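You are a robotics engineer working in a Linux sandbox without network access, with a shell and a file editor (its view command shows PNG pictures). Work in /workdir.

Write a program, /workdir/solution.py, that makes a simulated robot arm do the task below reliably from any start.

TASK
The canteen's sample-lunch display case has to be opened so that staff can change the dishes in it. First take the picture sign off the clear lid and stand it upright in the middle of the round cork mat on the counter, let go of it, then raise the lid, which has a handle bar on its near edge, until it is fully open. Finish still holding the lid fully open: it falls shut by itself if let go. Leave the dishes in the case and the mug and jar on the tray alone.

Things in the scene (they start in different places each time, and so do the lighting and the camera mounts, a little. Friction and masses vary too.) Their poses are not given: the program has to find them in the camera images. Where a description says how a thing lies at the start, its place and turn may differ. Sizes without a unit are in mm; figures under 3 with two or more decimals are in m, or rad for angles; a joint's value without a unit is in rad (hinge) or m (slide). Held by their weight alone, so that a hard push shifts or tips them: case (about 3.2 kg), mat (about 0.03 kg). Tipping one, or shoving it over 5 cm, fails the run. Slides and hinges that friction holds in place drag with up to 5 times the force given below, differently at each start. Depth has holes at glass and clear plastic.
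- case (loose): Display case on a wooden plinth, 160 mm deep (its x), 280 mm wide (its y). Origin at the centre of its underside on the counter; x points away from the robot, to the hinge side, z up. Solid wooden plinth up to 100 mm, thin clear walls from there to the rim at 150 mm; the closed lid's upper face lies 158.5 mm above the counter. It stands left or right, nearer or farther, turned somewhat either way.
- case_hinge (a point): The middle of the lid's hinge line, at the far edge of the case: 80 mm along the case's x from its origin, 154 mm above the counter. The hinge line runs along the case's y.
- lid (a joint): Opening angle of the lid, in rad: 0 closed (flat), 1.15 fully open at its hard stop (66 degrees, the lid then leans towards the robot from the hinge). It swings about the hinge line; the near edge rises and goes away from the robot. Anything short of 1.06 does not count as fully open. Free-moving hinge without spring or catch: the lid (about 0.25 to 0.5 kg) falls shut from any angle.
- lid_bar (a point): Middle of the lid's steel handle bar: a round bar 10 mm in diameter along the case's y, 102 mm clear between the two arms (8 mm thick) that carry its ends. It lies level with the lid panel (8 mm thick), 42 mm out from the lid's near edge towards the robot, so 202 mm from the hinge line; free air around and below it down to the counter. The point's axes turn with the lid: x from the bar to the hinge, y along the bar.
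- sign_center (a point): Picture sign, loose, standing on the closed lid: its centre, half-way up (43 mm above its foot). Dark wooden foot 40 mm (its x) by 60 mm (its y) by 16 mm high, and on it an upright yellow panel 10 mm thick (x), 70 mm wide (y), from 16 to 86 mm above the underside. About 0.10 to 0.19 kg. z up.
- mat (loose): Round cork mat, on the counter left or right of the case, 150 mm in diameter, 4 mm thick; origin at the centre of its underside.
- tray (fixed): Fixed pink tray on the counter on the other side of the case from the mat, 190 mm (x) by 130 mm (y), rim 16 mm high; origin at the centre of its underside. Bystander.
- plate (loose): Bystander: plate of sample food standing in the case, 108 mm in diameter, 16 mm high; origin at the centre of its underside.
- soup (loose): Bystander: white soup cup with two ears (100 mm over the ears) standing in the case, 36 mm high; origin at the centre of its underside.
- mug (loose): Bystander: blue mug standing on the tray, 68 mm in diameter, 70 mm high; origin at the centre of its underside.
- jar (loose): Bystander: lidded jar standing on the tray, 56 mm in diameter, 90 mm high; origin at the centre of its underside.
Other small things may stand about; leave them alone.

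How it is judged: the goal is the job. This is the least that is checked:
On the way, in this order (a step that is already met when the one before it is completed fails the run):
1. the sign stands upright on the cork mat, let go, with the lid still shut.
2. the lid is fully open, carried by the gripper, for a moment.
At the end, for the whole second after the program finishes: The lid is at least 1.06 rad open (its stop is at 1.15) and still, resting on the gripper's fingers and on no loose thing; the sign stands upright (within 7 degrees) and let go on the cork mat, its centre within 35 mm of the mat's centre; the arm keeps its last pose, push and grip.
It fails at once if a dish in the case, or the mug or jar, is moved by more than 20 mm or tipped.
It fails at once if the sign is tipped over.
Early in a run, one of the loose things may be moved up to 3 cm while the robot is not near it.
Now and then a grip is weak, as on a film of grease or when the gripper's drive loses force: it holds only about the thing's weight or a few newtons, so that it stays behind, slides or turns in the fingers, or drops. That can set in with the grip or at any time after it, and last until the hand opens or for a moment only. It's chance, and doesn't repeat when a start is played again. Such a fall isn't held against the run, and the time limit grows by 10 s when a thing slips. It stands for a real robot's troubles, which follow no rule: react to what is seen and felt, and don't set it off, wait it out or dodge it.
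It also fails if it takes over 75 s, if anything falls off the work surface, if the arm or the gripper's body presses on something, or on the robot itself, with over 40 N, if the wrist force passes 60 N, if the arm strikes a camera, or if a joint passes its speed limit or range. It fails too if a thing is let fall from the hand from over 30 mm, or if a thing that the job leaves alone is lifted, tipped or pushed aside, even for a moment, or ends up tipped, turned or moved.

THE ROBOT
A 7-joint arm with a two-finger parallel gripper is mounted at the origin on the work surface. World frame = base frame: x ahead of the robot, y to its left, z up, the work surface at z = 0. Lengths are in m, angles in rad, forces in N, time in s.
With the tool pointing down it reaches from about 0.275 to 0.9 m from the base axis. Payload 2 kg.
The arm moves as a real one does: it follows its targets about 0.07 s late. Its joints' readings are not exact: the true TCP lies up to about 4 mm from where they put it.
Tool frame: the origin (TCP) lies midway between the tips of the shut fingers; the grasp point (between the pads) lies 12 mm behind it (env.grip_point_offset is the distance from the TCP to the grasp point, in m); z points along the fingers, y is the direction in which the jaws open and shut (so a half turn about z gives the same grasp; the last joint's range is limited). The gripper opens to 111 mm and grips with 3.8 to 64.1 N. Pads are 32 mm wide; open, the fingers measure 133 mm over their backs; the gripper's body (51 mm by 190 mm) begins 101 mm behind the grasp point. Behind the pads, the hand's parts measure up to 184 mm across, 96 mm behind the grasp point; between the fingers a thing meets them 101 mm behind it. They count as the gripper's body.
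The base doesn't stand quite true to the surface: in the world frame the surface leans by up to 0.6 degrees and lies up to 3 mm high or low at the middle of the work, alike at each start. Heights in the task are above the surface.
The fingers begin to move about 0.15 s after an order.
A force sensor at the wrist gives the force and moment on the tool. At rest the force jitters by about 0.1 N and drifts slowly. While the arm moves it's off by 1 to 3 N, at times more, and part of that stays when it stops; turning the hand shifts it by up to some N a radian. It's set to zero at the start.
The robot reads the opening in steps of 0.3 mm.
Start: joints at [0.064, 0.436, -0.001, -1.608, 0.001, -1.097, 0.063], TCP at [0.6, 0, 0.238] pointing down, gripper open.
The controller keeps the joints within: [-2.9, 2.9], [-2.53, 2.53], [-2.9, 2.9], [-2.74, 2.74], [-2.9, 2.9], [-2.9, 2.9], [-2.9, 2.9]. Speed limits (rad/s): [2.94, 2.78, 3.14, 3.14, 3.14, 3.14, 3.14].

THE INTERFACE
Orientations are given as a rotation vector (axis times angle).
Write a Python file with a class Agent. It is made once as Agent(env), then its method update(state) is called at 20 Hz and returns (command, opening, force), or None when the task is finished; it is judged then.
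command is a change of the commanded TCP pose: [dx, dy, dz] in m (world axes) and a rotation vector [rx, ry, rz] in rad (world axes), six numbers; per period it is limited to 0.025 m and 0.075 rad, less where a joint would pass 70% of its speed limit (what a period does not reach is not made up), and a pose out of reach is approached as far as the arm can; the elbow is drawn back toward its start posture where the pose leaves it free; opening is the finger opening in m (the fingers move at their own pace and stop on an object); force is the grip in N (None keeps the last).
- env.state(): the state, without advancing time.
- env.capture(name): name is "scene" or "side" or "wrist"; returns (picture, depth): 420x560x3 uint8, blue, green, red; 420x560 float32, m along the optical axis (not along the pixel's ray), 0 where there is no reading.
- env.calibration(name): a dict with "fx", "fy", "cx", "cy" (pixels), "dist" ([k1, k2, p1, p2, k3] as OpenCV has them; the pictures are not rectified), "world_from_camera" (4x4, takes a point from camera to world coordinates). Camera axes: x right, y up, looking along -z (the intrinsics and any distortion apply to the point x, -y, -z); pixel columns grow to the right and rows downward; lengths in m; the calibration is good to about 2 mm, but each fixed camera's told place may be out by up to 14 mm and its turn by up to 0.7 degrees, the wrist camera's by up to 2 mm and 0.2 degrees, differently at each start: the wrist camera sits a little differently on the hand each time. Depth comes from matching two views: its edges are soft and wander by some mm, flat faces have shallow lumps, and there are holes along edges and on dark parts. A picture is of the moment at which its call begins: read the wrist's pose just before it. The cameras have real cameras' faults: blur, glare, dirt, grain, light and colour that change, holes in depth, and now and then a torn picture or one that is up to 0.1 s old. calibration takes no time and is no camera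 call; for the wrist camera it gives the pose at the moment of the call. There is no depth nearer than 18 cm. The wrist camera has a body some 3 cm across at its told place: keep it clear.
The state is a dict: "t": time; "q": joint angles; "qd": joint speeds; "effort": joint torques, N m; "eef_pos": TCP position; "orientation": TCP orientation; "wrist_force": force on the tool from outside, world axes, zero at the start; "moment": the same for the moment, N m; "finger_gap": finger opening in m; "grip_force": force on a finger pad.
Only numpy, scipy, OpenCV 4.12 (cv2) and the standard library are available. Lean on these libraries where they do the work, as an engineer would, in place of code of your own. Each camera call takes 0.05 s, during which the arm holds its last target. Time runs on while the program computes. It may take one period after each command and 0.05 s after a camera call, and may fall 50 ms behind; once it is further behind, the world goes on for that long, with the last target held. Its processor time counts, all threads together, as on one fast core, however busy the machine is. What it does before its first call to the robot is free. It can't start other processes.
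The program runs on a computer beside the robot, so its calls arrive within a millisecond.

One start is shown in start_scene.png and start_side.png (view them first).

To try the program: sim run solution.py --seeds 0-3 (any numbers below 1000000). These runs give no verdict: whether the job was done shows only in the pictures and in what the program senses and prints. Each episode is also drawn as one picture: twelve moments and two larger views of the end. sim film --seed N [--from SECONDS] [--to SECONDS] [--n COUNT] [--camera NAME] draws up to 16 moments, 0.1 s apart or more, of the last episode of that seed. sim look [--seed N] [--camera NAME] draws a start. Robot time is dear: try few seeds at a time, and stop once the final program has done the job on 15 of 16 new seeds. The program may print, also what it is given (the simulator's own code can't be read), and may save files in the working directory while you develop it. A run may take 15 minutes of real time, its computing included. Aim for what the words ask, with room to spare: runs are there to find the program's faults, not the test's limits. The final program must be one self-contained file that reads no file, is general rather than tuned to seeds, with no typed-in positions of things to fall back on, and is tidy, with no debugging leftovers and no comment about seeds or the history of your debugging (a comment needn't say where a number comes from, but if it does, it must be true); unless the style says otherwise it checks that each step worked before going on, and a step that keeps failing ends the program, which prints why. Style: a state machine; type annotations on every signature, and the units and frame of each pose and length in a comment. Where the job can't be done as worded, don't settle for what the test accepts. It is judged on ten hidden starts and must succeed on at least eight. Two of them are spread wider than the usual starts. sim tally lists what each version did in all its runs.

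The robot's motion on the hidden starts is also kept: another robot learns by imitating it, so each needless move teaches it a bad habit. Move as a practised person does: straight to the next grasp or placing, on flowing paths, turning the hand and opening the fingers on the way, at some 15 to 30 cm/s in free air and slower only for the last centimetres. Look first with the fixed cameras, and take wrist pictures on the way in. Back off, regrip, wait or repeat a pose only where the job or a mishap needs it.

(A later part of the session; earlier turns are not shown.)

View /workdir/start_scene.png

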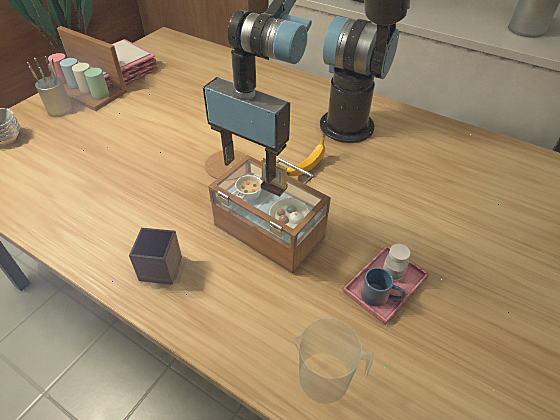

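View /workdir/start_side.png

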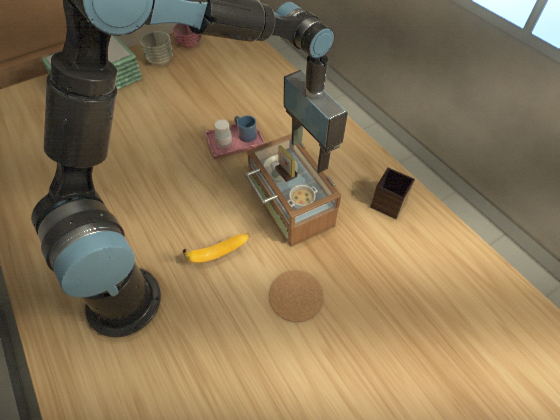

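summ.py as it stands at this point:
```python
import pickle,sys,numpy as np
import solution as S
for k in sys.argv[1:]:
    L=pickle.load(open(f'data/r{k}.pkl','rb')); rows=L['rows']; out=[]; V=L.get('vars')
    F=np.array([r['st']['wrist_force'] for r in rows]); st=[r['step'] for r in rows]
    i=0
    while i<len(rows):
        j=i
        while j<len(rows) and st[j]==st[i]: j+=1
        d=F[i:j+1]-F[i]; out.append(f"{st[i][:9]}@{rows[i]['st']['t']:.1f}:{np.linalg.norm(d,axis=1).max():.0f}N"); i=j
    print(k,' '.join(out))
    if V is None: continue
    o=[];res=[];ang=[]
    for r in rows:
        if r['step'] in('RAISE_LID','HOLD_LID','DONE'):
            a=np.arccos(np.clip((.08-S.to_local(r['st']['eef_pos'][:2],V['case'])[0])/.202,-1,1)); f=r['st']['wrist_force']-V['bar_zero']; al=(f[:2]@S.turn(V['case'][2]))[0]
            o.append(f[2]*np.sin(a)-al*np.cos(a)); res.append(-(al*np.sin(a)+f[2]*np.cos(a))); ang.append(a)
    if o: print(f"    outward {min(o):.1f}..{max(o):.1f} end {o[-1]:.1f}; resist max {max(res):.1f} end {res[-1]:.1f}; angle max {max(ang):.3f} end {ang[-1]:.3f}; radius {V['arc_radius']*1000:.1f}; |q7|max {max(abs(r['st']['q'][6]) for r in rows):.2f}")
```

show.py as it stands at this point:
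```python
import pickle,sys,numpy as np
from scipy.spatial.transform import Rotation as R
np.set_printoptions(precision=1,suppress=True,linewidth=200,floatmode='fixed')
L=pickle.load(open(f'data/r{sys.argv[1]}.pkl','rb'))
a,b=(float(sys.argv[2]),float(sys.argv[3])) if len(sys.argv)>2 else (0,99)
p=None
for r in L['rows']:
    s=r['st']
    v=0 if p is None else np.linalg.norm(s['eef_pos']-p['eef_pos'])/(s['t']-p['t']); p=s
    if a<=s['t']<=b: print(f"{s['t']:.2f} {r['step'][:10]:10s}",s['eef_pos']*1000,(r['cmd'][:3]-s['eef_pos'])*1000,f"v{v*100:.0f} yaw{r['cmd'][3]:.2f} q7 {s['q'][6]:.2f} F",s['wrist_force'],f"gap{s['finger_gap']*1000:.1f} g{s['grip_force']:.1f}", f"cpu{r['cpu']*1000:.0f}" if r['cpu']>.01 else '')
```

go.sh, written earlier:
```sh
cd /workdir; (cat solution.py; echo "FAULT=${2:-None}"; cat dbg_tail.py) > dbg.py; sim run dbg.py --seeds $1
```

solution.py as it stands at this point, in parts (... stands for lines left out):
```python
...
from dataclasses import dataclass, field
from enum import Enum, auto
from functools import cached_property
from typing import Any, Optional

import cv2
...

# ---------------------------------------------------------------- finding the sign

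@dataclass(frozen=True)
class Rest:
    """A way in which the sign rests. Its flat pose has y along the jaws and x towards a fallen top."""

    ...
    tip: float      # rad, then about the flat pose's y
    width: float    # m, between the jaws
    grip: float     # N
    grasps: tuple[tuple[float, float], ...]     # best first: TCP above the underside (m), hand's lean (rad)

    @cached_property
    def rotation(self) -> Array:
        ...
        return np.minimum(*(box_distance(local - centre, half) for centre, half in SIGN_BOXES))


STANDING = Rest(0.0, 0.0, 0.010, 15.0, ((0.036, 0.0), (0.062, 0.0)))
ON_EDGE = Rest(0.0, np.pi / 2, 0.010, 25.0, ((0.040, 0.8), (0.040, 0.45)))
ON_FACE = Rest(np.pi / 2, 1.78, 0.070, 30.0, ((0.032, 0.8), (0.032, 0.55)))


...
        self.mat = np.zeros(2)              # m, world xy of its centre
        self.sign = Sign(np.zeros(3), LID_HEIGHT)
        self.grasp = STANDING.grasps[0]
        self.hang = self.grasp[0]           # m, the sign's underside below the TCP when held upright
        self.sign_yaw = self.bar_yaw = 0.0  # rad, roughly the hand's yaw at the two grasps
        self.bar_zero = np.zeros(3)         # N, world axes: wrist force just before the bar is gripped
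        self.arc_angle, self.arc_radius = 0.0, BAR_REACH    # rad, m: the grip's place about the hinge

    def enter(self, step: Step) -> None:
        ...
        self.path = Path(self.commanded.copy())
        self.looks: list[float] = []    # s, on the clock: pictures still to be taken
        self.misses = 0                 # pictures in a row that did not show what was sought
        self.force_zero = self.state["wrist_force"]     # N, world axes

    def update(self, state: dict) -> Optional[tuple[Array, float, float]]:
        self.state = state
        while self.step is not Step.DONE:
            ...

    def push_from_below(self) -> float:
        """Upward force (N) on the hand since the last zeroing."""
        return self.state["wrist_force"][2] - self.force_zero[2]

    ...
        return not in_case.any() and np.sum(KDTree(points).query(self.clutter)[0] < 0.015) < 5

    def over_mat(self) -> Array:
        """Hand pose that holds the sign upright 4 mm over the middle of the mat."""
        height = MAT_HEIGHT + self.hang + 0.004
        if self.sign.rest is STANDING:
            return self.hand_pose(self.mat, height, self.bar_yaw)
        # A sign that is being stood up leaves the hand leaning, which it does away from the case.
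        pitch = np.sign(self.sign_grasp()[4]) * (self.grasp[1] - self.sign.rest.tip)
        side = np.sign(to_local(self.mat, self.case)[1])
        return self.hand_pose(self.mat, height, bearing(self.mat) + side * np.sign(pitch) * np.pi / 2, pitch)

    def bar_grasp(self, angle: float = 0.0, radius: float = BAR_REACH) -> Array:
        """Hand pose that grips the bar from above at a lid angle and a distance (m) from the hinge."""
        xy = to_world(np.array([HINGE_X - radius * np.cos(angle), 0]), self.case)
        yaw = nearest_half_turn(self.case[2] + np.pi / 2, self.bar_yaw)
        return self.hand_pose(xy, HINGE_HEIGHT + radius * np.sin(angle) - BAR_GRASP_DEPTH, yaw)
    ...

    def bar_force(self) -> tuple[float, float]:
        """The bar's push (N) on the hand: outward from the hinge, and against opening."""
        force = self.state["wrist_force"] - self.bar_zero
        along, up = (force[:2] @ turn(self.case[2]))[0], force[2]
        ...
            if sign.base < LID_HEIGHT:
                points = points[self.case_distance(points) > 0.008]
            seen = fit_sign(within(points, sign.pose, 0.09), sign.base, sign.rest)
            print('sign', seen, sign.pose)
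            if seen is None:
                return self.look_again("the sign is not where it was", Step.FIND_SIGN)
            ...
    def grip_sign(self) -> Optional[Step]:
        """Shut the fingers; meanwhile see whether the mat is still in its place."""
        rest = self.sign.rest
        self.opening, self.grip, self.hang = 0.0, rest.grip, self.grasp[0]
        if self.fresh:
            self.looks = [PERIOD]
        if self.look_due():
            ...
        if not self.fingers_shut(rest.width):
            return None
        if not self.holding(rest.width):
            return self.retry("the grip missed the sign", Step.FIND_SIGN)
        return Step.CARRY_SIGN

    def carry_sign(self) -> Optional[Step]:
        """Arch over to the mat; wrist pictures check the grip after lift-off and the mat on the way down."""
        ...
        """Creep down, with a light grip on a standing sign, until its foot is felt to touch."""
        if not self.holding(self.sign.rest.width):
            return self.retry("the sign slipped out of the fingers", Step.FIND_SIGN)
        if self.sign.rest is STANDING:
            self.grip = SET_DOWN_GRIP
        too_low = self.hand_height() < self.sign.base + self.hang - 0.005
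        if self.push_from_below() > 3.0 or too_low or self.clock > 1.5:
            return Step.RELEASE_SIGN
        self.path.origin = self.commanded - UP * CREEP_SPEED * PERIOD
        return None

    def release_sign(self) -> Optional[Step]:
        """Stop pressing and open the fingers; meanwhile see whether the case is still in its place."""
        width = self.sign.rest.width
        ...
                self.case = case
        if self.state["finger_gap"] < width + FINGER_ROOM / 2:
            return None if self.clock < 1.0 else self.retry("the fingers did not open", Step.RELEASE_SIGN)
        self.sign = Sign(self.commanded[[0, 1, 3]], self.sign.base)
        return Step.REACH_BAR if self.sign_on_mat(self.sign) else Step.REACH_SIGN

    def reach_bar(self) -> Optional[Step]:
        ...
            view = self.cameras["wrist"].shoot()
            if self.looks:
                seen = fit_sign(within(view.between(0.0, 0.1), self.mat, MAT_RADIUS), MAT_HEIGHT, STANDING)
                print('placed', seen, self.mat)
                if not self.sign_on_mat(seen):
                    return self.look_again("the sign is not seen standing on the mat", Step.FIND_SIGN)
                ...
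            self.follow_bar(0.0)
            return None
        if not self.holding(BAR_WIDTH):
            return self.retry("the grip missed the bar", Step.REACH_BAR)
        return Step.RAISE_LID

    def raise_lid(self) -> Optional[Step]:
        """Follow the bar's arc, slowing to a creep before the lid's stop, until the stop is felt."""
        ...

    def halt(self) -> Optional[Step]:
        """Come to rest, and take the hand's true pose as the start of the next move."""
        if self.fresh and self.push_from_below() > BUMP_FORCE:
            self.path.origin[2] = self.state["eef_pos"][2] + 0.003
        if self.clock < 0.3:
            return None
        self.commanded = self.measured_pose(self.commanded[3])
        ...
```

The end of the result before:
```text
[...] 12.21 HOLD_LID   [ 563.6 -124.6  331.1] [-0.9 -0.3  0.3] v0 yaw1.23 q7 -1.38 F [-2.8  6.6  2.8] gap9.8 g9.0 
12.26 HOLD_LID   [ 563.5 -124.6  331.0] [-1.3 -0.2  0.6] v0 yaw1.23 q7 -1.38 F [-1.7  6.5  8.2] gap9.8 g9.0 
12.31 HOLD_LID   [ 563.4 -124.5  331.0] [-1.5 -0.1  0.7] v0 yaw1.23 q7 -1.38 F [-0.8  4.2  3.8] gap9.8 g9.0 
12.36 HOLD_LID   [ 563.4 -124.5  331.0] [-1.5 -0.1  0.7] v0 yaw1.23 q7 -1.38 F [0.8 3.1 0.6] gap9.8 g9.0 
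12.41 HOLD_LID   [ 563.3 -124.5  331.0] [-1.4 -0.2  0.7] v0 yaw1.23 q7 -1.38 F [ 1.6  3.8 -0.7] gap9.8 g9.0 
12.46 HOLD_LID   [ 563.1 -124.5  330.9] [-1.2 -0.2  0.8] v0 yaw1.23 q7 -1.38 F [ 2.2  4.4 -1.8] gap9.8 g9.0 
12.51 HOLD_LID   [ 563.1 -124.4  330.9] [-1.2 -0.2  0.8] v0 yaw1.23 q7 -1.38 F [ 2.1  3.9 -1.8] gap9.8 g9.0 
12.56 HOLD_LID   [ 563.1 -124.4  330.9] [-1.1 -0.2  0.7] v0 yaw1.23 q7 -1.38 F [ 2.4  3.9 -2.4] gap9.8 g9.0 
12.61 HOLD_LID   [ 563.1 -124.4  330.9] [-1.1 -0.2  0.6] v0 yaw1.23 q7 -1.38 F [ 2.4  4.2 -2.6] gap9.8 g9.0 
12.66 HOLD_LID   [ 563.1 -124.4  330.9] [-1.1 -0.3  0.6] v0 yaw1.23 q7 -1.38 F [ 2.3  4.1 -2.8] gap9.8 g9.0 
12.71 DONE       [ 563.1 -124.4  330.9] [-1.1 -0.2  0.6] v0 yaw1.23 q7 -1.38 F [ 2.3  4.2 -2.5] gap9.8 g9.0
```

```bash
cd /workdir; python3 - <<'E'
s=open('solution.py').read()
def rep(a,b):
    global s
    assert s.count(a)==1,(s.count(a),a); s=s.replace(a,b)
rep('''    grasps: tuple[tuple[float, float], ...]     # best first: TCP above the underside (m), hand's lean (rad)
''','''    grasps: tuple[Grasp, ...]   # best first
''')
rep('''@dataclass(frozen=True)
class Rest:''','''class Grasp(NamedTuple):
    """A grip on the sign's panel. A leaning hand can stand a fallen sign up; an upright one only moves it."""

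    up: float           # m, along the sign's z from its underside to the TCP
    lean: float = 0.0   # rad, of the hand from the vertical towards the fallen sign's top


@dataclass(frozen=True)
class Rest:''')
rep("Any, Optional","Any, NamedTuple, Optional")
rep("((0.036, 0.0), (0.062, 0.0))","(Grasp(0.036), Grasp(0.062))")
rep("((0.040, 0.8), (0.040, 0.45))","(Grasp(0.040, 0.8), Grasp(0.040))")
rep("((0.032, 0.8), (0.032, 0.55))","(Grasp(0.032, 0.8), Grasp(0.040))")
rep('''        self.hang = self.grasp[0]           # m, the sign's underside below the TCP when held upright
''','''        self.hang = self.grasp.up           # m, the held sign's lowest point below the TCP when set down
''')
rep('''        self.force_zero = self.state["wrist_force"]     # N, world axes

''','\n')
rep('''        self.bar_zero = np.zeros(3)         # N, world axes: wrist force just before the bar is gripped
''','''        self.force_zero = np.zeros(3)       # N, world axes: the wrist's reading when last touching nothing
''')
s=s.replace("self.bar_zero","self.force_zero")
rep('''        if self.sign.rest is STANDING:
            return self.hand_pose(self.mat, height, self.bar_yaw)
        # A sign that is being stood up leaves the hand leaning, which it does away from the case.
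        pitch = np.sign(self.sign_grasp()[4]) * (self.grasp[1] - self.sign.rest.tip)
        side = np.sign(to_local(self.mat, self.case)[1])
        return self.hand_pose(self.mat, height, bearing(self.mat) + side * np.sign(pitch) * np.pi / 2, pitch)
''','''        if self.sign.rest is STANDING:
            return self.hand_pose(self.mat, height, self.bar_yaw)
        # Standing a fallen sign up takes a leaning hand, for which there is room away from the case.
        away = np.sign(to_local(self.mat, self.case)[1]) * np.pi / 2
        facing = np.cos(self.sign_grasp()[3] - self.sign.pose[2])   # 1 if the tool's x is to its top, or -1
        if not self.grasp.lean:
            return self.hand_pose(self.mat, height, bearing(self.mat) + facing * away)
        pitch = facing * (self.grasp.lean - self.sign.rest.tip)
        return self.hand_pose(self.mat, height, bearing(self.mat) - facing * away, pitch)
''')
rep('''"""Hand pose that holds the sign upright 4 mm over the middle of the mat."""''','''"""Hand pose that holds the sign 4 mm over the middle of the mat, turned ready for what follows."""''')
rep('''        self.opening, self.grip, self.hang = 0.0, rest.grip, self.grasp[0]
''','''        self.opening, self.grip = 0.0, rest.grip
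''')
rep('''            return self.retry("the grip missed the sign", Step.FIND_SIGN)
''','''            return self.retry("the grip missed the sign", Step.FIND_SIGN)
        self.hang = self.grasp.up if self.grasp.lean else self.hand_height() - self.sign.base
''')
rep('''        self.sign = Sign(self.commanded[[0, 1, 3]], self.sign.base)
''','''        if self.sign.rest is not STANDING and not self.grasp.lean:
            return self.retry("the sign still lies on its side", Step.FIND_SIGN)
        self.sign = Sign(self.commanded[[0, 1, 3]], self.sign.base)
''')
rep('''        if self.fresh and self.push_from_below() > BUMP_FORCE:
            self.path.origin[2] = self.state["eef_pos"][2] + 0.003
''','''        if self.clock < 0.15:
            self.path.origin[2] = max(self.path.origin[2], self.state["eef_pos"][2] + 0.001)
''')
rep('''            return self.retry("the grip missed the bar", Step.REACH_BAR)
''','''            return self.retry("the grip missed the bar", Step.REACH_BAR)
        self.arc_radius = HINGE_X - to_local(self.state["eef_pos"][:2], self.case)[0]
''')
s=s.replace("print('sign', seen, sign.pose)","print('sign', seen and (seen.pose, round(seen.misfit,2)), sign.pose)").replace("print('placed', seen, self.mat)","print('placed', seen and (seen.pose, round(seen.misfit,2)), self.mat)")
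open('solution.py','w').write(s)
E
sed -i "s/bar_zero/force_zero/" summ.py
bash go.sh 9 "('CARRY_SIGN',1.3,0.3)";  bash go.sh 11-13 "('CARRY_SIGN',1.1,0.3)"; python3 summ.py 12 13 14 15
```

```text
seed 9: ran (26.08 s, 0.48 s of it while the program computed)
  peaks (forces smoothed over 0.04 s; joint_speed as a share of its limit): {'wrist_N': 11.0, 'joint_speed': 0.76}
  printed:
    data/r12.pkl
    pad 423 0.0008246120425468781
    mat score 0.82 0.28
    sign (array([0.5086, 0.0106, 1.5435]), 0.16) [0.5114 0.0109 1.5199]
    mat score 0.73 0.21
    hang 0.036084402869639425
    FAULT at 4.7667
    At 5.3 s the sign slipped out of the fingers; trying again.
    0 1039 [None, None, None, None, None, (array([0.3743, 0.1739, 3.9098]), 0.0, 1.78, 0.8)]
    At 8.1 s the hand did not get to the sign; trying again.
    sign (array([0.3812, 0.1667, 3.9179]), 0.14) [0.3743 0.1739 3.9098]
    mat score 0.53 0.15
    At 10.2 s the grip missed the sign; trying again.
    0 1194 [None, None, None, None, None, (array([0.3771, 0.1754, 3.921 ]), 0.0, 1.78, 0.73)]
    sign (array([0.3862, 0.1657, 3.9002]), 0.13) [0.3771 0.1754 3.921 ]
    mat score 0.56 0.13
    hang 0.032
    mat score 0.18 0.13
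    placed (array([0.4393, 0.3187, 0.6252]), 0.11) [0.4395 0.322 ]
    case [ 0.5382 -0.0447  0.1494] [ 0.5402 -0.0418  0.1453]
    Done: the sign stands on the mat and the lid is held open at 1.14 rad.
seed 9 drawn, picture: /workdir/pics/film_25_9.png
1 run
seed 11: ran (13.82 s, 0.47 s of it while the program computed)
  peaks (forces smoothed over 0.04 s; joint_speed as a share of its limit): {'wrist_N': 12.1, 'joint_speed': 0.36}
  printed:
    data/r13.pkl
    pad 402 0.00018528363677152923
    mat score 0.91 0.36
    sign (array([ 0.6225, -0.0512, -1.0822]), 0.11) [ 0.6212 -0.0546 -1.07  ]
    mat score 0.91 0.28
    hang 0.035393549571317975
    FAULT at 4.225
    hang 0.07619093651202608
    mat score 0.49 0.16
    case [ 0.5906 -0.0588 -0.6413] [ 0.5908 -0.0564 -0.6435]
    Done: the sign stands on the mat and the lid is held open at 1.14 rad.
seed 12: ran (24.09 s, 0.64 s of it while the program computed)
  peaks (forces smoothed over 0.04 s; joint_speed as a share of its limit): {'wrist_N': 14.4, 'joint_speed': 0.7}
  printed:
    data/r14.pkl
    pad 365 -0.0005431758750357868
    mat score 0.65 0.33
    sign (array([ 0.5805,  0.0096, -0.1092]), 0.11) [ 0.581   0.0112 -0.1553]
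    mat score 0.42 0.28
    hang 0.035529550072687974
    FAULT at 3.3417
    At 3.9 s the sign slipped out of the fingers; trying again.
    8 2854 [None, None, None, None, None, (array([ 0.5839, -0.2842, -1.0345]), 0.0, 1.78, 0.39)]
    sign (array([ 0.5824, -0.2876,  5.2519]), 0.12) [ 0.5839 -0.2842 -1.0345]
    mat score 0.38 0.18
    hang 0.032
    mat score 0.03 0.02
    placed (array([ 0.4634, -0.3141, -0.5998]), 0.09) [ 0.4648 -0.3142]
    case [ 0.6053  0.0174 -0.2948] [ 0.6062  0.0205 -0.3013]
    At 17.6 s the hand is not over the bar; trying again.
    case [ 0.6044  0.0193 -0.2893] [ 0.6053  0.0174 -0.2948]
    Done: the sign stands on the mat and the lid is held open at 1.14 rad.
seed 13: ran (19.65 s, 0.5 s of it while the program computed)
  peaks (forces smoothed over 0.04 s; joint_speed as a share of its limit): {'wrist_N': 9.26, 'joint_speed': 0.29}
  printed:
    data/r15.pkl
    pad 359 0.0005498108953899267
    mat score 1.06 0.41
    sign (array([0.5712, 0.1669, 1.1357]), 0.1) [0.5731 0.1666 1.1272]
    mat score 0.79 0.28
    hang 0.035863077815221314
    FAULT at 4.2333
    hang 0.07883229202641165
    mat score 0.47 0.18
    placed (array([ 0.6215, -0.2227, -1.3567]), 0.11) [ 0.6269 -0.2502]
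    placed (array([ 0.6206, -0.2221, -1.3923]), 0.12) [ 0.6269 -0.2502]
    At 7.6 s the sign is not seen standing on the mat; trying again.
    1 2072 [None, (array([ 0.6214, -0.2244, -1.3258]), 0.004, 0.0, 0.5), None, None, None, None]
    sign (array([ 0.6213, -0.2223, -1.3714]), 0.1) [ 0.6214 -0.2244 -1.3258]
    mat score 0.19 0.19
    hang 0.037199814001461516
    hang 0.037238370015443056
    mat score 0.14 0.15
    placed (array([ 0.6263, -0.2512, -1.3737]), 0.11) [ 0.6269 -0.2502]
    case [0.6173 0.1211 0.211 ] [0.6192 0.1223 0.2116]
    Done: the sign stands on the mat and the lid is held open at 1.14 rad.
seed 11 drawn, picture: /workdir/pics/film_28_11.png
seed 12 drawn, picture: /workdir/pics/film_28_12.png
seed 13 drawn, picture: /workdir/pics/film_28_13.png
3 run
12 REACH_SIG@0.1:2N GRIP_SIGN@3.2:1N CARRY_SIG@3.5:3N HALT@5.3:4N FIND_SIGN@5.6:1N REACH_SIG@6.4:2N HALT@8.1:8N REACH_SIG@8.4:8N GRIP_SIGN@9.3:3N HALT@10.2:2N FIND_SIGN@10.5:2N REACH_SIG@11.6:3N GRIP_SIGN@12.8:3N CARRY_SIG@13.1:4N SET_DOWN@17.9:7N RELEASE_S@18.0:5N REACH_BAR@18.2:2N GRIP_BAR@21.4:3N RAISE_LID@21.7:10N HOLD_LID@24.2:13N DONE@24.8:0N
    outward -5.8..10.9 end 0.2; resist max 4.5 end 0.2; angle max 1.147 end 1.137; radius 200.6; |q7|max 2.89
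13 REACH_SIG@0.1:2N GRIP_SIGN@2.8:1N CARRY_SIG@3.1:17N RELEASE_S@6.4:17N REACH_BAR@6.7:2N GRIP_BAR@9.4:3N RAISE_LID@9.7:10N HOLD_LID@12.0:8N DONE@12.5:0N
    outward -7.4..7.6 end -2.5; resist max 4.7 end 0.1; angle max 1.143 end 1.141; radius 200.4; |q7|max 1.01
14 REACH_SIG@0.1:2N GRIP_SIGN@1.9:1N CARRY_SIG@2.2:3N HALT@3.9:3N FIND_SIGN@4.2:1N REACH_SIG@5.0:3N GRIP_SIGN@8.3:4N CARRY_SIG@8.6:2N SET_DOWN@13.2:24N RELEASE_S@13.3:23N REACH_BAR@13.5:2N HALT@17.6:2N REACH_BAR@17.9:2N GRIP_BAR@19.5:2N RAISE_LID@19.8:12N HOLD_LID@22.2:10N DONE@22.8:0N
    outward -3.6..12.4 end -3.5; resist max 4.8 end 0.2; angle max 1.147 end 1.141; radius 207.7; |q7|max 2.38
15 REACH_SIG@0.1:2N GRIP_SIGN@2.8:1N CARRY_SIG@3.1:3N SET_DOWN@6.5:3N RELEASE_S@6.8:1N REACH_BAR@7.0:2N HALT@7.6:2N FIND_SIGN@8.0:0N REACH_SIG@8.8:2N GRIP_SIGN@9.9:1N CARRY_SIG@10.2:2N SET_DOWN@11.3:14N RELEASE_S@11.8:12N REACH_BAR@12.1:2N GRIP_BAR@15.2:3N RAISE_LID@15.4:9N HOLD_LID@17.8:8N DONE@18.4:0N
    outward -2.0..8.2 end 1.4; resist max 4.3 end 1.3; angle max 1.146 end 1.141; radius 206.9; |q7|max 2.08
```

View /workdir/pics/film_25_9.png

View /workdir/pics/film_28_12.png

```bash
cd /workdir; python3 - <<'E'
import pickle,numpy as np
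from scipy.spatial.transform import Rotation as R
import solution as S
np.set_printoptions(precision=2,suppress=True,linewidth=200)
for k,a,b in ((12,6.3,10.3),(14,13,18)):
  L=pickle.load(open(f'data/r{k}.pkl','rb'))
  for r in L['rows'][::3]:
    s=r['st']
    if a<s['t']<b: print(f"{s['t']:.2f}",r['step'][:9],s['q'],(r['cmd'][:3]-s['eef_pos'])*1000,r['cmd'][3:],round((R.from_rotvec(s['orientation'])*S.hand_rotation(r['cmd']).inv()).magnitude(),3),s['wrist_force'],round(s['finger_gap']*1000),s['grip_force'])
E
python3 show.py 13 5.8 6.8; python3 show.py 15 5.9 7.1
```

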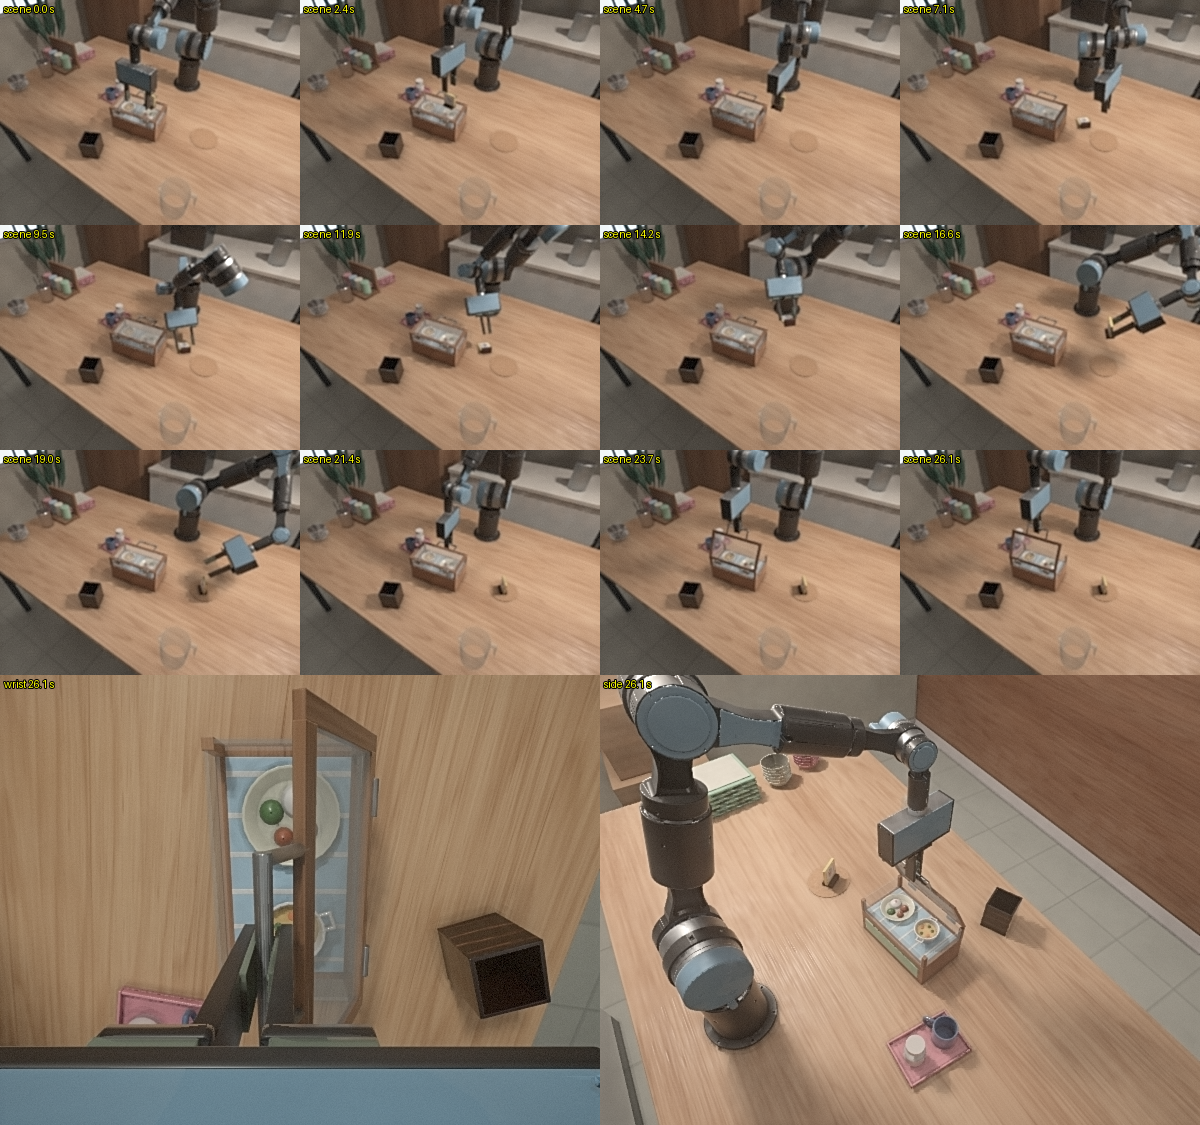

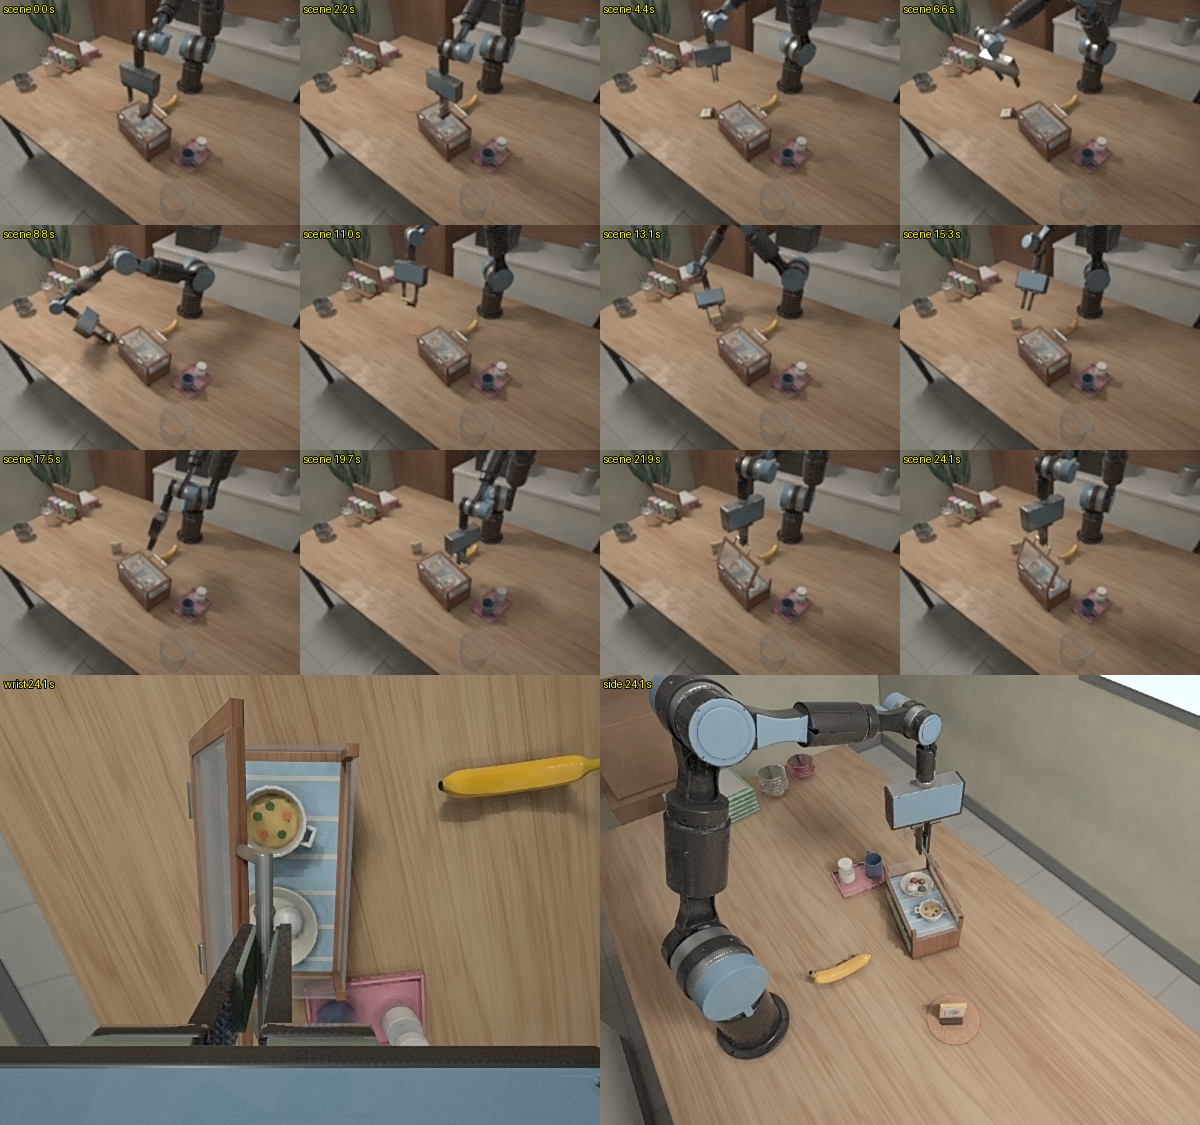

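```text
6.32 FIND_SIGN [ 0.61  0.34  0.1  -1.81 -0.04 -0.99 -0.99] [ 1.04 -0.91  1.25] [ 1.71 -0.   -0.  ] 0.003 [-1.    1.32 -0.4 ] 24 0.0
6.72 REACH_SIG [ 0.61  0.34  0.09 -1.81 -0.04 -0.99 -0.99] [ 0.44 -2.51  1.35] [ 1.69 -0.01 -0.  ] 0.017 [-0.85  1.15 -0.3 ] 24 0.0
6.88 REACH_SIG [ 0.61  0.34  0.08 -1.81 -0.01 -0.98 -1.  ] [-1.41 -9.87  2.57] [ 1.64 -0.06 -0.  ] 0.065 [-0.74  2.19 -0.37] 24 0.0
7.03 REACH_SIG [ 0.58  0.31  0.06 -1.85  0.05 -0.94 -1.01] [ -3.12 -14.01   3.09] [ 1.54 -0.14 -0.  ] 0.109 [-0.7   1.59 -0.79] 24 0.0
7.17 REACH_SIG [ 0.54  0.27  0.04 -1.92  0.16 -0.87 -1.04] [ -5.21 -16.99   2.51] [ 1.41 -0.25 -0.  ] 0.14 [-0.2   0.73  0.08] 24 0.0
7.33 REACH_SIG [ 0.47  0.2   0.01 -2.01  0.31 -0.77 -1.11] [ -6.42 -18.22   2.01] [ 1.26 -0.38 -0.  ] 0.156 [-0.51  0.65  0.64] 56 0.0
7.47 REACH_SIG [ 0.4   0.14 -0.02 -2.12  0.51 -0.67 -1.22] [ -6.69 -17.99  -5.36] [ 1.11 -0.51 -0.  ] 0.157 [-1.45  0.21  0.53] 99 0.0
7.62 REACH_SIG [ 0.32  0.09 -0.04 -2.25  0.79 -0.55 -1.45] [ -6.28 -17.34 -21.17] [ 0.97 -0.62 -0.  ] 0.145 [-1.79  0.53  0.47] 110 0.0
7.78 REACH_SIG [ 0.23  0.1  -0.05 -2.35  1.11 -0.5  -1.77] [ -6.02 -19.   -38.5 ] [ 0.86 -0.72 -0.  ] 0.163 [-1.38  0.04  0.41] 110 0.0
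7.92 REACH_SIG [ 0.15  0.15 -0.06 -2.42  1.4  -0.5  -2.1 ] [ -7.06 -22.24 -59.19] [ 0.79 -0.78 -0.  ] 0.187 [-0.64  0.29  0.16] 110 0.0
8.07 REACH_SIG [ 0.09  0.23 -0.07 -2.47  1.66 -0.54 -2.43] [ -5.42 -22.25 -75.67] [ 0.77 -0.8   0.  ] 0.176 [-0.19  0.57  1.15] 110 0.0
8.22 HALT [ 0.06  0.33 -0.09 -2.51  1.79 -0.58 -2.58] [  3.68 -16.72  21.69] [ 0.77 -0.8   0.  ] 0.168 [ 0.22 -0.49 -5.03] 110 0.0
8.38 HALT [ 0.08  0.21 -0.06 -2.48  1.62 -0.54 -2.37] [ -1.64 -22.3  -15.13] [ 0.77 -0.8   0.  ] 0.171 [0.94 1.41 4.43] 110 0.0
8.53 REACH_SIG [ 0.09  0.19 -0.08 -2.48  1.63 -0.55 -2.37] [ 0.16 -3.5  -8.05] [ 0.88 -0.73 -0.  ] 0.031 [-0.92  0.1   1.3 ] 110 0.0
8.68 REACH_SIG [ 0.08  0.26 -0.12 -2.51  1.78 -0.6  -2.58] [  0.45 -10.26 -18.7 ] [ 0.82 -0.77 -0.  ] 0.065 [0.05 1.44 0.95] 110 0.0
8.82 REACH_SIG [ 0.07  0.42 -0.23 -2.58  2.   -0.78 -2.85] [  0.26  -7.42 -29.34] [ 0.78 -0.8  -0.  ] 0.042 [-0.38  1.07  0.6 ] 110 0.0
8.97 REACH_SIG [ 0.3   0.67 -0.57 -2.57  2.06 -1.08 -2.89] [  1.91   1.48 -36.94] [ 0.77 -0.8   0.  ] 0.038 [-0.02 -0.53  0.25] 110 0.0
9.18 REACH_SIG [ 0.45  0.95 -0.76 -2.55  2.1  -1.37 -2.89] [ 11.02 -11.62 -28.82] [ 0.77 -0.8   0.  ] 0.046 [0.12 3.02 3.01] 110 0.0
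9.32 GRIP_SIGN [ 0.48  1.12 -0.82 -2.53  2.13 -1.52 -2.89] [11.83 -3.65 -6.74] [ 0.78 -0.8   0.  ] 0.057 [-0.84 -0.22 -2.16] 97 0.0
9.57 GRIP_SIGN [ 0.47  1.13 -0.83 -2.52  2.14 -1.55 -2.89] [  4.    -4.12 -10.18] [ 0.78 -0.8   0.  ] 0.038 [-0.27  0.69  0.87] 76 0.04881959906924749
9.72 GRIP_SIGN [ 0.47  1.12 -0.83 -2.52  2.14 -1.55 -2.89] [  1.69  -5.58 -14.38] [ 0.78 -0.8   0.  ] 0.032 [-0.62  0.41  0.77] 34 0.0
9.88 GRIP_SIGN [ 0.47  1.13 -0.83 -2.52  2.14 -1.55 -2.89] [  3.14  -5.08 -11.96] [ 0.78 -0.8   0.  ] 0.036 [-0.31 -0.11  0.58] 2 0.0
10.03 GRIP_SIGN [ 0.47  1.13 -0.83 -2.52  2.14 -1.55 -2.89] [  4.05  -4.66 -10.42] [ 0.78 -0.8   0.  ] 0.039 [-0.45  0.47 -0.14] 1 0.0
10.18 GRIP_SIGN [ 0.47  1.13 -0.83 -2.52  2.14 -1.55 -2.89] [  4.18  -4.6  -10.19] [ 0.78 -0.8   0.  ] 0.039 [-0.52  0.35  0.14] 1 0.0
13.04 CARRY_SIG [-1.3   0.85  0.4  -1.71  0.64 -1.14 -2.35] [ -0.04  -1.27 -19.81] [ 0.98 -0.98  0.  ] 0.03 [ 0.56 -0.01 -2.07] 69 29.97200434255872
13.19 CARRY_SIG [-1.3   0.89  0.4  -1.7   0.64 -1.11 -2.37] [ 0.2  -1.87 -7.14] [ 0.98 -0.98  0.  ] 0.03 [ 0.44 -0.12 -2.71] 69 29.972437638655265
13.34 RELEASE_S [-1.3   0.91  0.4  -1.7   0.64 -1.11 -2.38] [-0.26 -2.01 -0.03] [ 0.98 -0.98  0.  ] 0.026 [-4.79 -0.3  11.29] 69 29.96948311841848
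13.54 REACH_BAR [-1.3   0.91  0.4  -1.7   0.63 -1.1  -2.38] [-0.95  0.63  1.82] [ 0.98 -0.98  0.  ] 0.029 [-0.15 -0.2  -0.26] 86 0.0
13.69 REACH_BAR [-1.3   0.9   0.4  -1.7   0.63 -1.1  -2.38] [-0.51  0.47 17.38] [ 0.98 -0.98  0.  ] 0.03 [-0.41 -0.4  -1.25] 94 0.0
13.84 REACH_BAR [-1.3   0.87  0.4  -1.7   0.64 -1.13 -2.36] [ 0.22 -0.75 30.45] [ 0.98 -0.98  0.  ] 0.031 [-0.06 -0.34 -0.69] 94 0.0
13.99 REACH_BAR [-1.3   0.8   0.4  -1.71  0.65 -1.17 -2.32] [ 0.02  0.57 33.56] [ 0.97 -0.98  0.  ] 0.029 [ 0.22  0.04 -0.51] 94 0.0
14.19 REACH_BAR [-1.3   0.73  0.4  -1.71  0.66 -1.22 -2.28] [-0.94  4.31 26.07] [ 0.95 -0.97  0.  ] 0.021 [ 0.72 -0.83 -1.57] 94 0.0
14.34 REACH_BAR [-1.3   0.66  0.4  -1.73  0.69 -1.24 -2.25] [-0.88  5.25 17.36] [ 0.9  -0.95  0.  ] 0.029 [ 0.44 -1.46 -0.32] 76 0.0
14.49 REACH_BAR [-1.3   0.59  0.38 -1.77  0.73 -1.21 -2.23] [-0.38  9.09  0.12] [ 0.83 -0.93  0.  ] 0.043 [-0.21 -0.1   1.34] 39 0.0
14.64 REACH_BAR [-1.29  0.54  0.36 -1.84  0.79 -1.14 -2.22] [ 0.13 11.15 -0.77] [ 0.73 -0.9   0.  ] 0.059 [ 0.09  0.21 -0.25] 34 0.0
14.79 REACH_BAR [-1.26  0.48  0.33 -1.93  0.86 -1.05 -2.2 ] [ 0.67 12.86  0.66] [ 0.61 -0.86  0.  ] 0.075 [-0.23  0.05 -0.4 ] 34 0.0
14.94 REACH_BAR [-1.22  0.41  0.3  -2.03  0.94 -0.94 -2.17] [ 0.93 15.08  0.48] [ 0.48 -0.81  0.  ] 0.088 [ 0.12 -1.04 -0.58] 34 0.0
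15.09 REACH_BAR [-1.16  0.32  0.27 -2.12  1.03 -0.81 -2.1 ] [ 1.32 17.11  0.37] [ 0.33 -0.76  0.  ] 0.099 [-0.51 -0.14 -0.44] 34 0.0
15.24 REACH_BAR [-1.06  0.23  0.25 -2.21  1.1  -0.66 -1.98] [ 1.84 18.93  0.33] [ 0.16 -0.7   0.  ] 0.107 [-0.29  0.01 -0.54] 34 0.0
15.39 REACH_BAR [-0.92  0.15  0.24 -2.28  1.12 -0.48 -1.74] [ 2.33 20.46 -0.1 ] [-0.01 -0.64  0.  ] 0.113 [ 0.56  0.67 -0.63] 34 0.0
15.54 REACH_BAR [-0.79  0.09  0.25 -2.32  1.   -0.33 -1.42] [ 2.09 23.61 -1.65] [-0.2  -0.58  0.  ] 0.187 [0.2  0.87 0.26] 34 0.0
15.69 REACH_BAR [-0.68  0.08  0.24 -2.33  0.81 -0.26 -1.09] [ 5.14 38.41  1.67] [-0.39 -0.51  0.  ] 0.304 [-0.2   0.39  0.04] 34 0.0
15.84 REACH_BAR [-0.57  0.08  0.2  -2.34  0.59 -0.21 -0.76] [10.43 57.64  4.9 ] [-0.58 -0.45  0.  ] 0.435 [-0.92 -0.08 -0.38] 34 0.0
15.99 REACH_BAR [-0.43  0.09  0.11 -2.35  0.36 -0.19 -0.43] [14.09 75.87  6.05] [-0.76 -0.38  0.  ] 0.565 [-0.23  0.29 -0.07] 34 0.0
16.14 REACH_BAR [-0.24  0.11 -0.02 -2.35  0.15 -0.19 -0.1 ] [17.24 90.38  7.93] [-0.94 -0.32  0.  ] 0.677 [-0.39 -0.38 -0.2 ] 34 0.0
16.29 REACH_BAR [-0.02  0.14 -0.18 -2.33 -0.02 -0.21  0.23] [18.17 99.57  8.73] [-1.12 -0.26  0.  ] 0.752 [-0.37 -0.44  0.  ] 34 0.0
16.44 REACH_BAR [ 0.21  0.18 -0.34 -2.29 -0.12 -0.26  0.55] [ 18.42 100.62   9.32] [-1.28 -0.2   0.  ] 0.771 [-0.28  0.2  -0.75] 34 0.0
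16.59 REACH_BAR [ 0.38  0.22 -0.44 -2.25 -0.14 -0.32  0.8 ] [17.2  95.97  9.79] [-1.42 -0.15  0.  ] 0.766 [-0.17  1.53 -0.19] 34 0.0
16.74 REACH_BAR [ 0.47  0.24 -0.49 -2.22 -0.13 -0.38  0.99] [16.89 94.65  9.79] [-1.55 -0.11  0.  ] 0.751 [-0.07  0.49 -0.15] 34 0.0
16.89 REACH_BAR [ 0.53  0.26 -0.51 -2.19 -0.11 -0.42  1.14] [16.95 93.87  9.68] [-1.66 -0.07  0.  ] 0.732 [-0.17  0.65  0.45] 34 0.0
17.04 REACH_BAR [ 0.58  0.28 -0.53 -2.17 -0.09 -0.44  1.26] [16.89 92.16  9.67] [-1.75 -0.04  0.  ] 0.713 [ 0.25 -0.26 -0.04] 34 0.0
17.19 REACH_BAR [ 0.61  0.29 -0.55 -2.16 -0.07 -0.46  1.36] [16.82 90.03  9.69] [-1.81 -0.02  0.  ] 0.695 [ 0.28  0.9  -0.02] 34 0.0
17.34 REACH_BAR [ 0.63  0.29 -0.55 -2.15 -0.06 -0.47  1.43] [16.7  87.63  8.88] [-1.86 -0.01  0.  ] 0.676 [-0.23  1.26 -0.03] 34 0.0
17.49 REACH_BAR [ 0.64  0.3  -0.55 -2.15 -0.06 -0.47  1.47] [16.27 85.52  1.03] [-1.87 -0.    0.  ] 0.657 [-0.55  0.28  0.61] 34 0.0
17.69 HALT [ 0.62  0.32 -0.53 -2.16 -0.05 -0.44  1.49] [16.6  84.15 10.98] [-1.87  0.    0.  ] 0.646 [-0.41  0.53 -1.05] 34 0.0
17.84 HALT [ 0.62  0.32 -0.53 -2.16 -0.06 -0.44  1.49] [16.81 85.58 11.9 ] [-1.87  0.    0.  ] 0.642 [-0.61  0.5  -0.43] 34 0.0
17.99 REACH_BAR [ 0.62  0.32 -0.52 -2.16 -0.06 -0.44  1.5 ] [-0.21 -0.34  4.31] [-1.34 -0.22  0.24] 0.001 [-0.24  0.68  0.16] 34 0.0
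5.83 CARRY_SIGN [640.8 306.9 158.5] [  0.3  -1.1 -27.3] v23 yaw0.93 q7 -0.26 F [ 0.3 -0.5 -1.9] gap9.8 g14.2 cpu42
5.92 CARRY_SIGN [639.2 306.0 139.2] [  1.4   1.7 -16.7] v19 yaw0.93 q7 -0.26 F [ 0.3 -0.1 -2.6] gap9.8 g14.2 
5.97 CARRY_SIGN [639.6 306.0 133.2] [  0.1   4.5 -17.4] v12 yaw0.93 q7 -0.26 F [ 0.2 -0.5 -1.3] gap9.8 g14.2 
6.03 CARRY_SIGN [641.0 307.2 126.6] [ -2.4   7.0 -15.8] v14 yaw0.93 q7 -0.26 F [ 1.3 -0.7 -1.8] gap9.8 g14.3 
6.08 CARRY_SIGN [641.1 308.8 119.6] [ -3.7   9.3 -12.7] v14 yaw0.93 q7 -0.26 F [ 0.6 -0.3 -1.8] gap9.8 g14.3 
6.12 CARRY_SIGN [639.9 311.3 113.2] [-3.7 10.8 -9.5] v14 yaw0.93 q7 -0.25 F [ 1.0 -1.1 -1.9] gap9.8 g14.3 
6.17 CARRY_SIGN [638.1 315.2 107.9] [-2.9 10.4 -7.2] v14 yaw0.93 q7 -0.25 F [ 0.9 -0.2 -2.1] gap9.8 g14.3 
6.22 CARRY_SIGN [636.0 319.9 103.7] [-1.6  8.3 -6.2] v13 yaw0.93 q7 -0.24 F [ 0.7 -0.2 -2.6] gap9.8 g14.2 
6.28 CARRY_SIGN [634.2 324.6 100.6] [-0.3  5.2 -6.8] v12 yaw0.93 q7 -0.24 F [ 0.1  0.1 -1.7] gap9.8 g14.2 
6.33 CARRY_SIGN [633.3 328.7  98.0] [ 0.5  1.4 -8.7] v10 yaw0.93 q7 -0.24 F [ 0.7  0.2 -1.7] gap9.8 g14.2 
6.38 CARRY_SIGN [633.0 331.5  95.2] [ 0.8 -1.4 -9.5] v8 yaw0.93 q7 -0.24 F [-0.1  0.6 -1.2] gap9.8 g14.2 
6.42 RELEASE_SI [633.3 332.2  92.2] [ 0.5 -2.1  0.0] v6 yaw0.93 q7 -0.24 F [-1.5 -2.4 15.1] gap9.8 g15.3 
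6.47 RELEASE_SI [633.9 331.4  89.1] [-0.1 -1.3  3.1] v6 yaw0.93 q7 -0.24 F [ 1.3 -0.5  1.4] gap10.3 g6.1 cpu51
6.58 RELEASE_SI [633.2 330.2  89.7] [ 0.6 -0.1  2.5] v1 yaw0.93 q7 -0.24 F [ 0.4 -0.3 -1.8] gap10.1 g5.8 
6.62 RELEASE_SI [633.6 330.2  91.0] [ 0.2 -0.1  1.2] v3 yaw0.93 q7 -0.24 F [0.4 0.7 0.0] gap16.3 g0.0 
6.67 REACH_BAR  [634.2 330.2  92.0] [-0.4 -0.1  1.4] v2 yaw0.93 q7 -0.25 F [0.5 0.3 0.1] gap26.9 g0.0 
6.72 REACH_BAR  [634.5 330.0  92.6] [-0.7  0.1  4.5] v1 yaw0.93 q7 -0.25 F [ 0.8  0.3 -0.3] gap31.6 g0.0 
6.78 REACH_BAR  [634.3 329.6  93.1] [-0.5  0.5  9.9] v1 yaw0.93 q7 -0.25 F [ 0.8  0.2 -0.9] gap33.2 g0.0 
5.93 CARRY_SIGN [ 624.9 -250.7  136.7] [  2.0   0.5 -15.4] v19 yaw1.78 q7 -2.05 F [ 0.6 -0.6 -1.7] gap9.5 g15.0 
5.98 CARRY_SIGN [ 625.4 -250.6  130.9] [  1.5   0.4 -15.3] v12 yaw1.78 q7 -2.05 F [ 0.8 -0.2 -0.2] gap9.5 g15.0 
6.03 CARRY_SIGN [ 627.0 -250.8  124.6] [ -0.1   0.6 -12.9] v13 yaw1.78 q7 -2.05 F [ 2.4 -0.9 -0.9] gap9.5 g15.0 
6.08 CARRY_SIGN [ 627.3 -250.6  118.3] [-0.4  0.5 -9.3] v13 yaw1.78 q7 -2.05 F [ 2.0 -0.8 -1.9] gap9.5 g15.0 
6.13 CARRY_SIGN [ 626.7 -250.3  112.9] [ 0.2  0.2 -6.2] v11 yaw1.78 q7 -2.05 F [ 2.0 -0.8 -2.5] gap9.5 g15.0 
6.18 CARRY_SIGN [ 626.3 -250.2  109.1] [ 0.7  0.0 -4.7] v8 yaw1.78 q7 -2.05 F [ 1.6 -0.3 -1.9] gap9.5 g15.0 
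6.23 CARRY_SIGN [ 626.4 -250.3  106.7] [ 0.6  0.1 -5.3] v5 yaw1.78 q7 -2.05 F [ 1.5 -0.9 -0.9] gap9.5 g15.0 
6.28 CARRY_SIGN [ 626.9 -250.6  105.0] [ 0.1  0.4 -7.7] v4 yaw1.78 q7 -2.05 F [ 1.6 -0.8 -0.9] gap9.5 g15.0 
6.33 CARRY_SIGN [ 627.4 -250.7  103.2] [ -0.5   0.6 -10.3] v4 yaw1.78 q7 -2.05 F [ 1.5 -0.9 -0.6] gap9.5 g15.0 
6.38 CARRY_SIGN [ 627.9 -250.9  100.4] [ -1.0   0.7 -10.5] v6 yaw1.78 q7 -2.05 F [ 1.9 -1.2 -0.5] gap9.5 g15.0 
6.43 CARRY_SIGN [ 628.0 -250.9   96.5] [-1.1  0.7 -8.2] v8 yaw1.78 q7 -2.05 F [ 1.9 -1.0 -1.0] gap9.5 g15.0 
6.48 SET_DOWN   [ 627.5 -250.6   92.1] [-0.5  0.4 -4.5] v9 yaw1.78 q7 -2.05 F [ 1.9 -1.2 -1.9] gap9.5 g15.0 
6.53 SET_DOWN   [ 626.8 -250.4   88.8] [ 0.1  0.3 -1.7] v7 yaw1.78 q7 -2.05 F [ 2.6 -1.7  1.2] gap9.8 g6.0 
6.58 SET_DOWN   [ 626.5 -250.4   86.9] [ 0.4  0.3 -0.5] v4 yaw1.78 q7 -2.05 F [ 1.6 -1.6  1.1] gap9.8 g6.0 
6.63 SET_DOWN   [ 626.5 -250.5   86.3] [ 0.4  0.3 -0.5] v1 yaw1.78 q7 -2.05 F [ 1.4 -1.7  1.2] gap9.8 g6.0 
6.68 SET_DOWN   [ 626.7 -250.5   86.3] [ 0.2  0.4 -1.0] v0 yaw1.78 q7 -2.05 F [ 1.0 -1.6  0.7] gap9.8 g6.0 
6.73 SET_DOWN   [ 626.9 -250.5   86.3] [ 0.0  0.3 -1.6] v0 yaw1.78 q7 -2.05 F [ 0.9 -1.4  0.6] gap9.8 g6.0 
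6.78 RELEASE_SI [ 627.1 -250.5   86.2] [-0.2  0.4  0.0] v0 yaw1.78 q7 -2.05 F [ 0.9 -1.7  1.3] gap9.8 g6.0 
6.83 RELEASE_SI [ 627.3 -250.6   85.9] [-0.4  0.4  0.3] v1 yaw1.78 q7 -2.05 F [ 1.3 -2.0  1.3] gap9.8 g6.0 cpu28
6.93 RELEASE_SI [ 627.1 -250.5   85.9] [-0.2  0.3  0.3] v0 yaw1.78 q7 -2.05 F [ 1.2 -2.0  1.6] gap9.8 g6.0 
6.98 RELEASE_SI [ 626.9 -250.1   85.8] [-0.0 -0.1  0.3] v1 yaw1.78 q7 -2.05 F [ 1.3 -1.4  0.1] gap16.0 g0.0 
7.03 REACH_BAR  [ 626.8 -249.9   85.8] [ 0.2 -0.3  1.6] v1 yaw1.78 q7 -2.06 F [ 1.4 -1.4  0.1] gap26.7 g0.0 
7.08 REACH_BAR  [ 626.6 -249.8   85.9] [ 0.3 -0.4  5.2] v0 yaw1.78 q7 -2.06 F [ 1.5 -1.2 -0.1] gap31.6 g0.0
```

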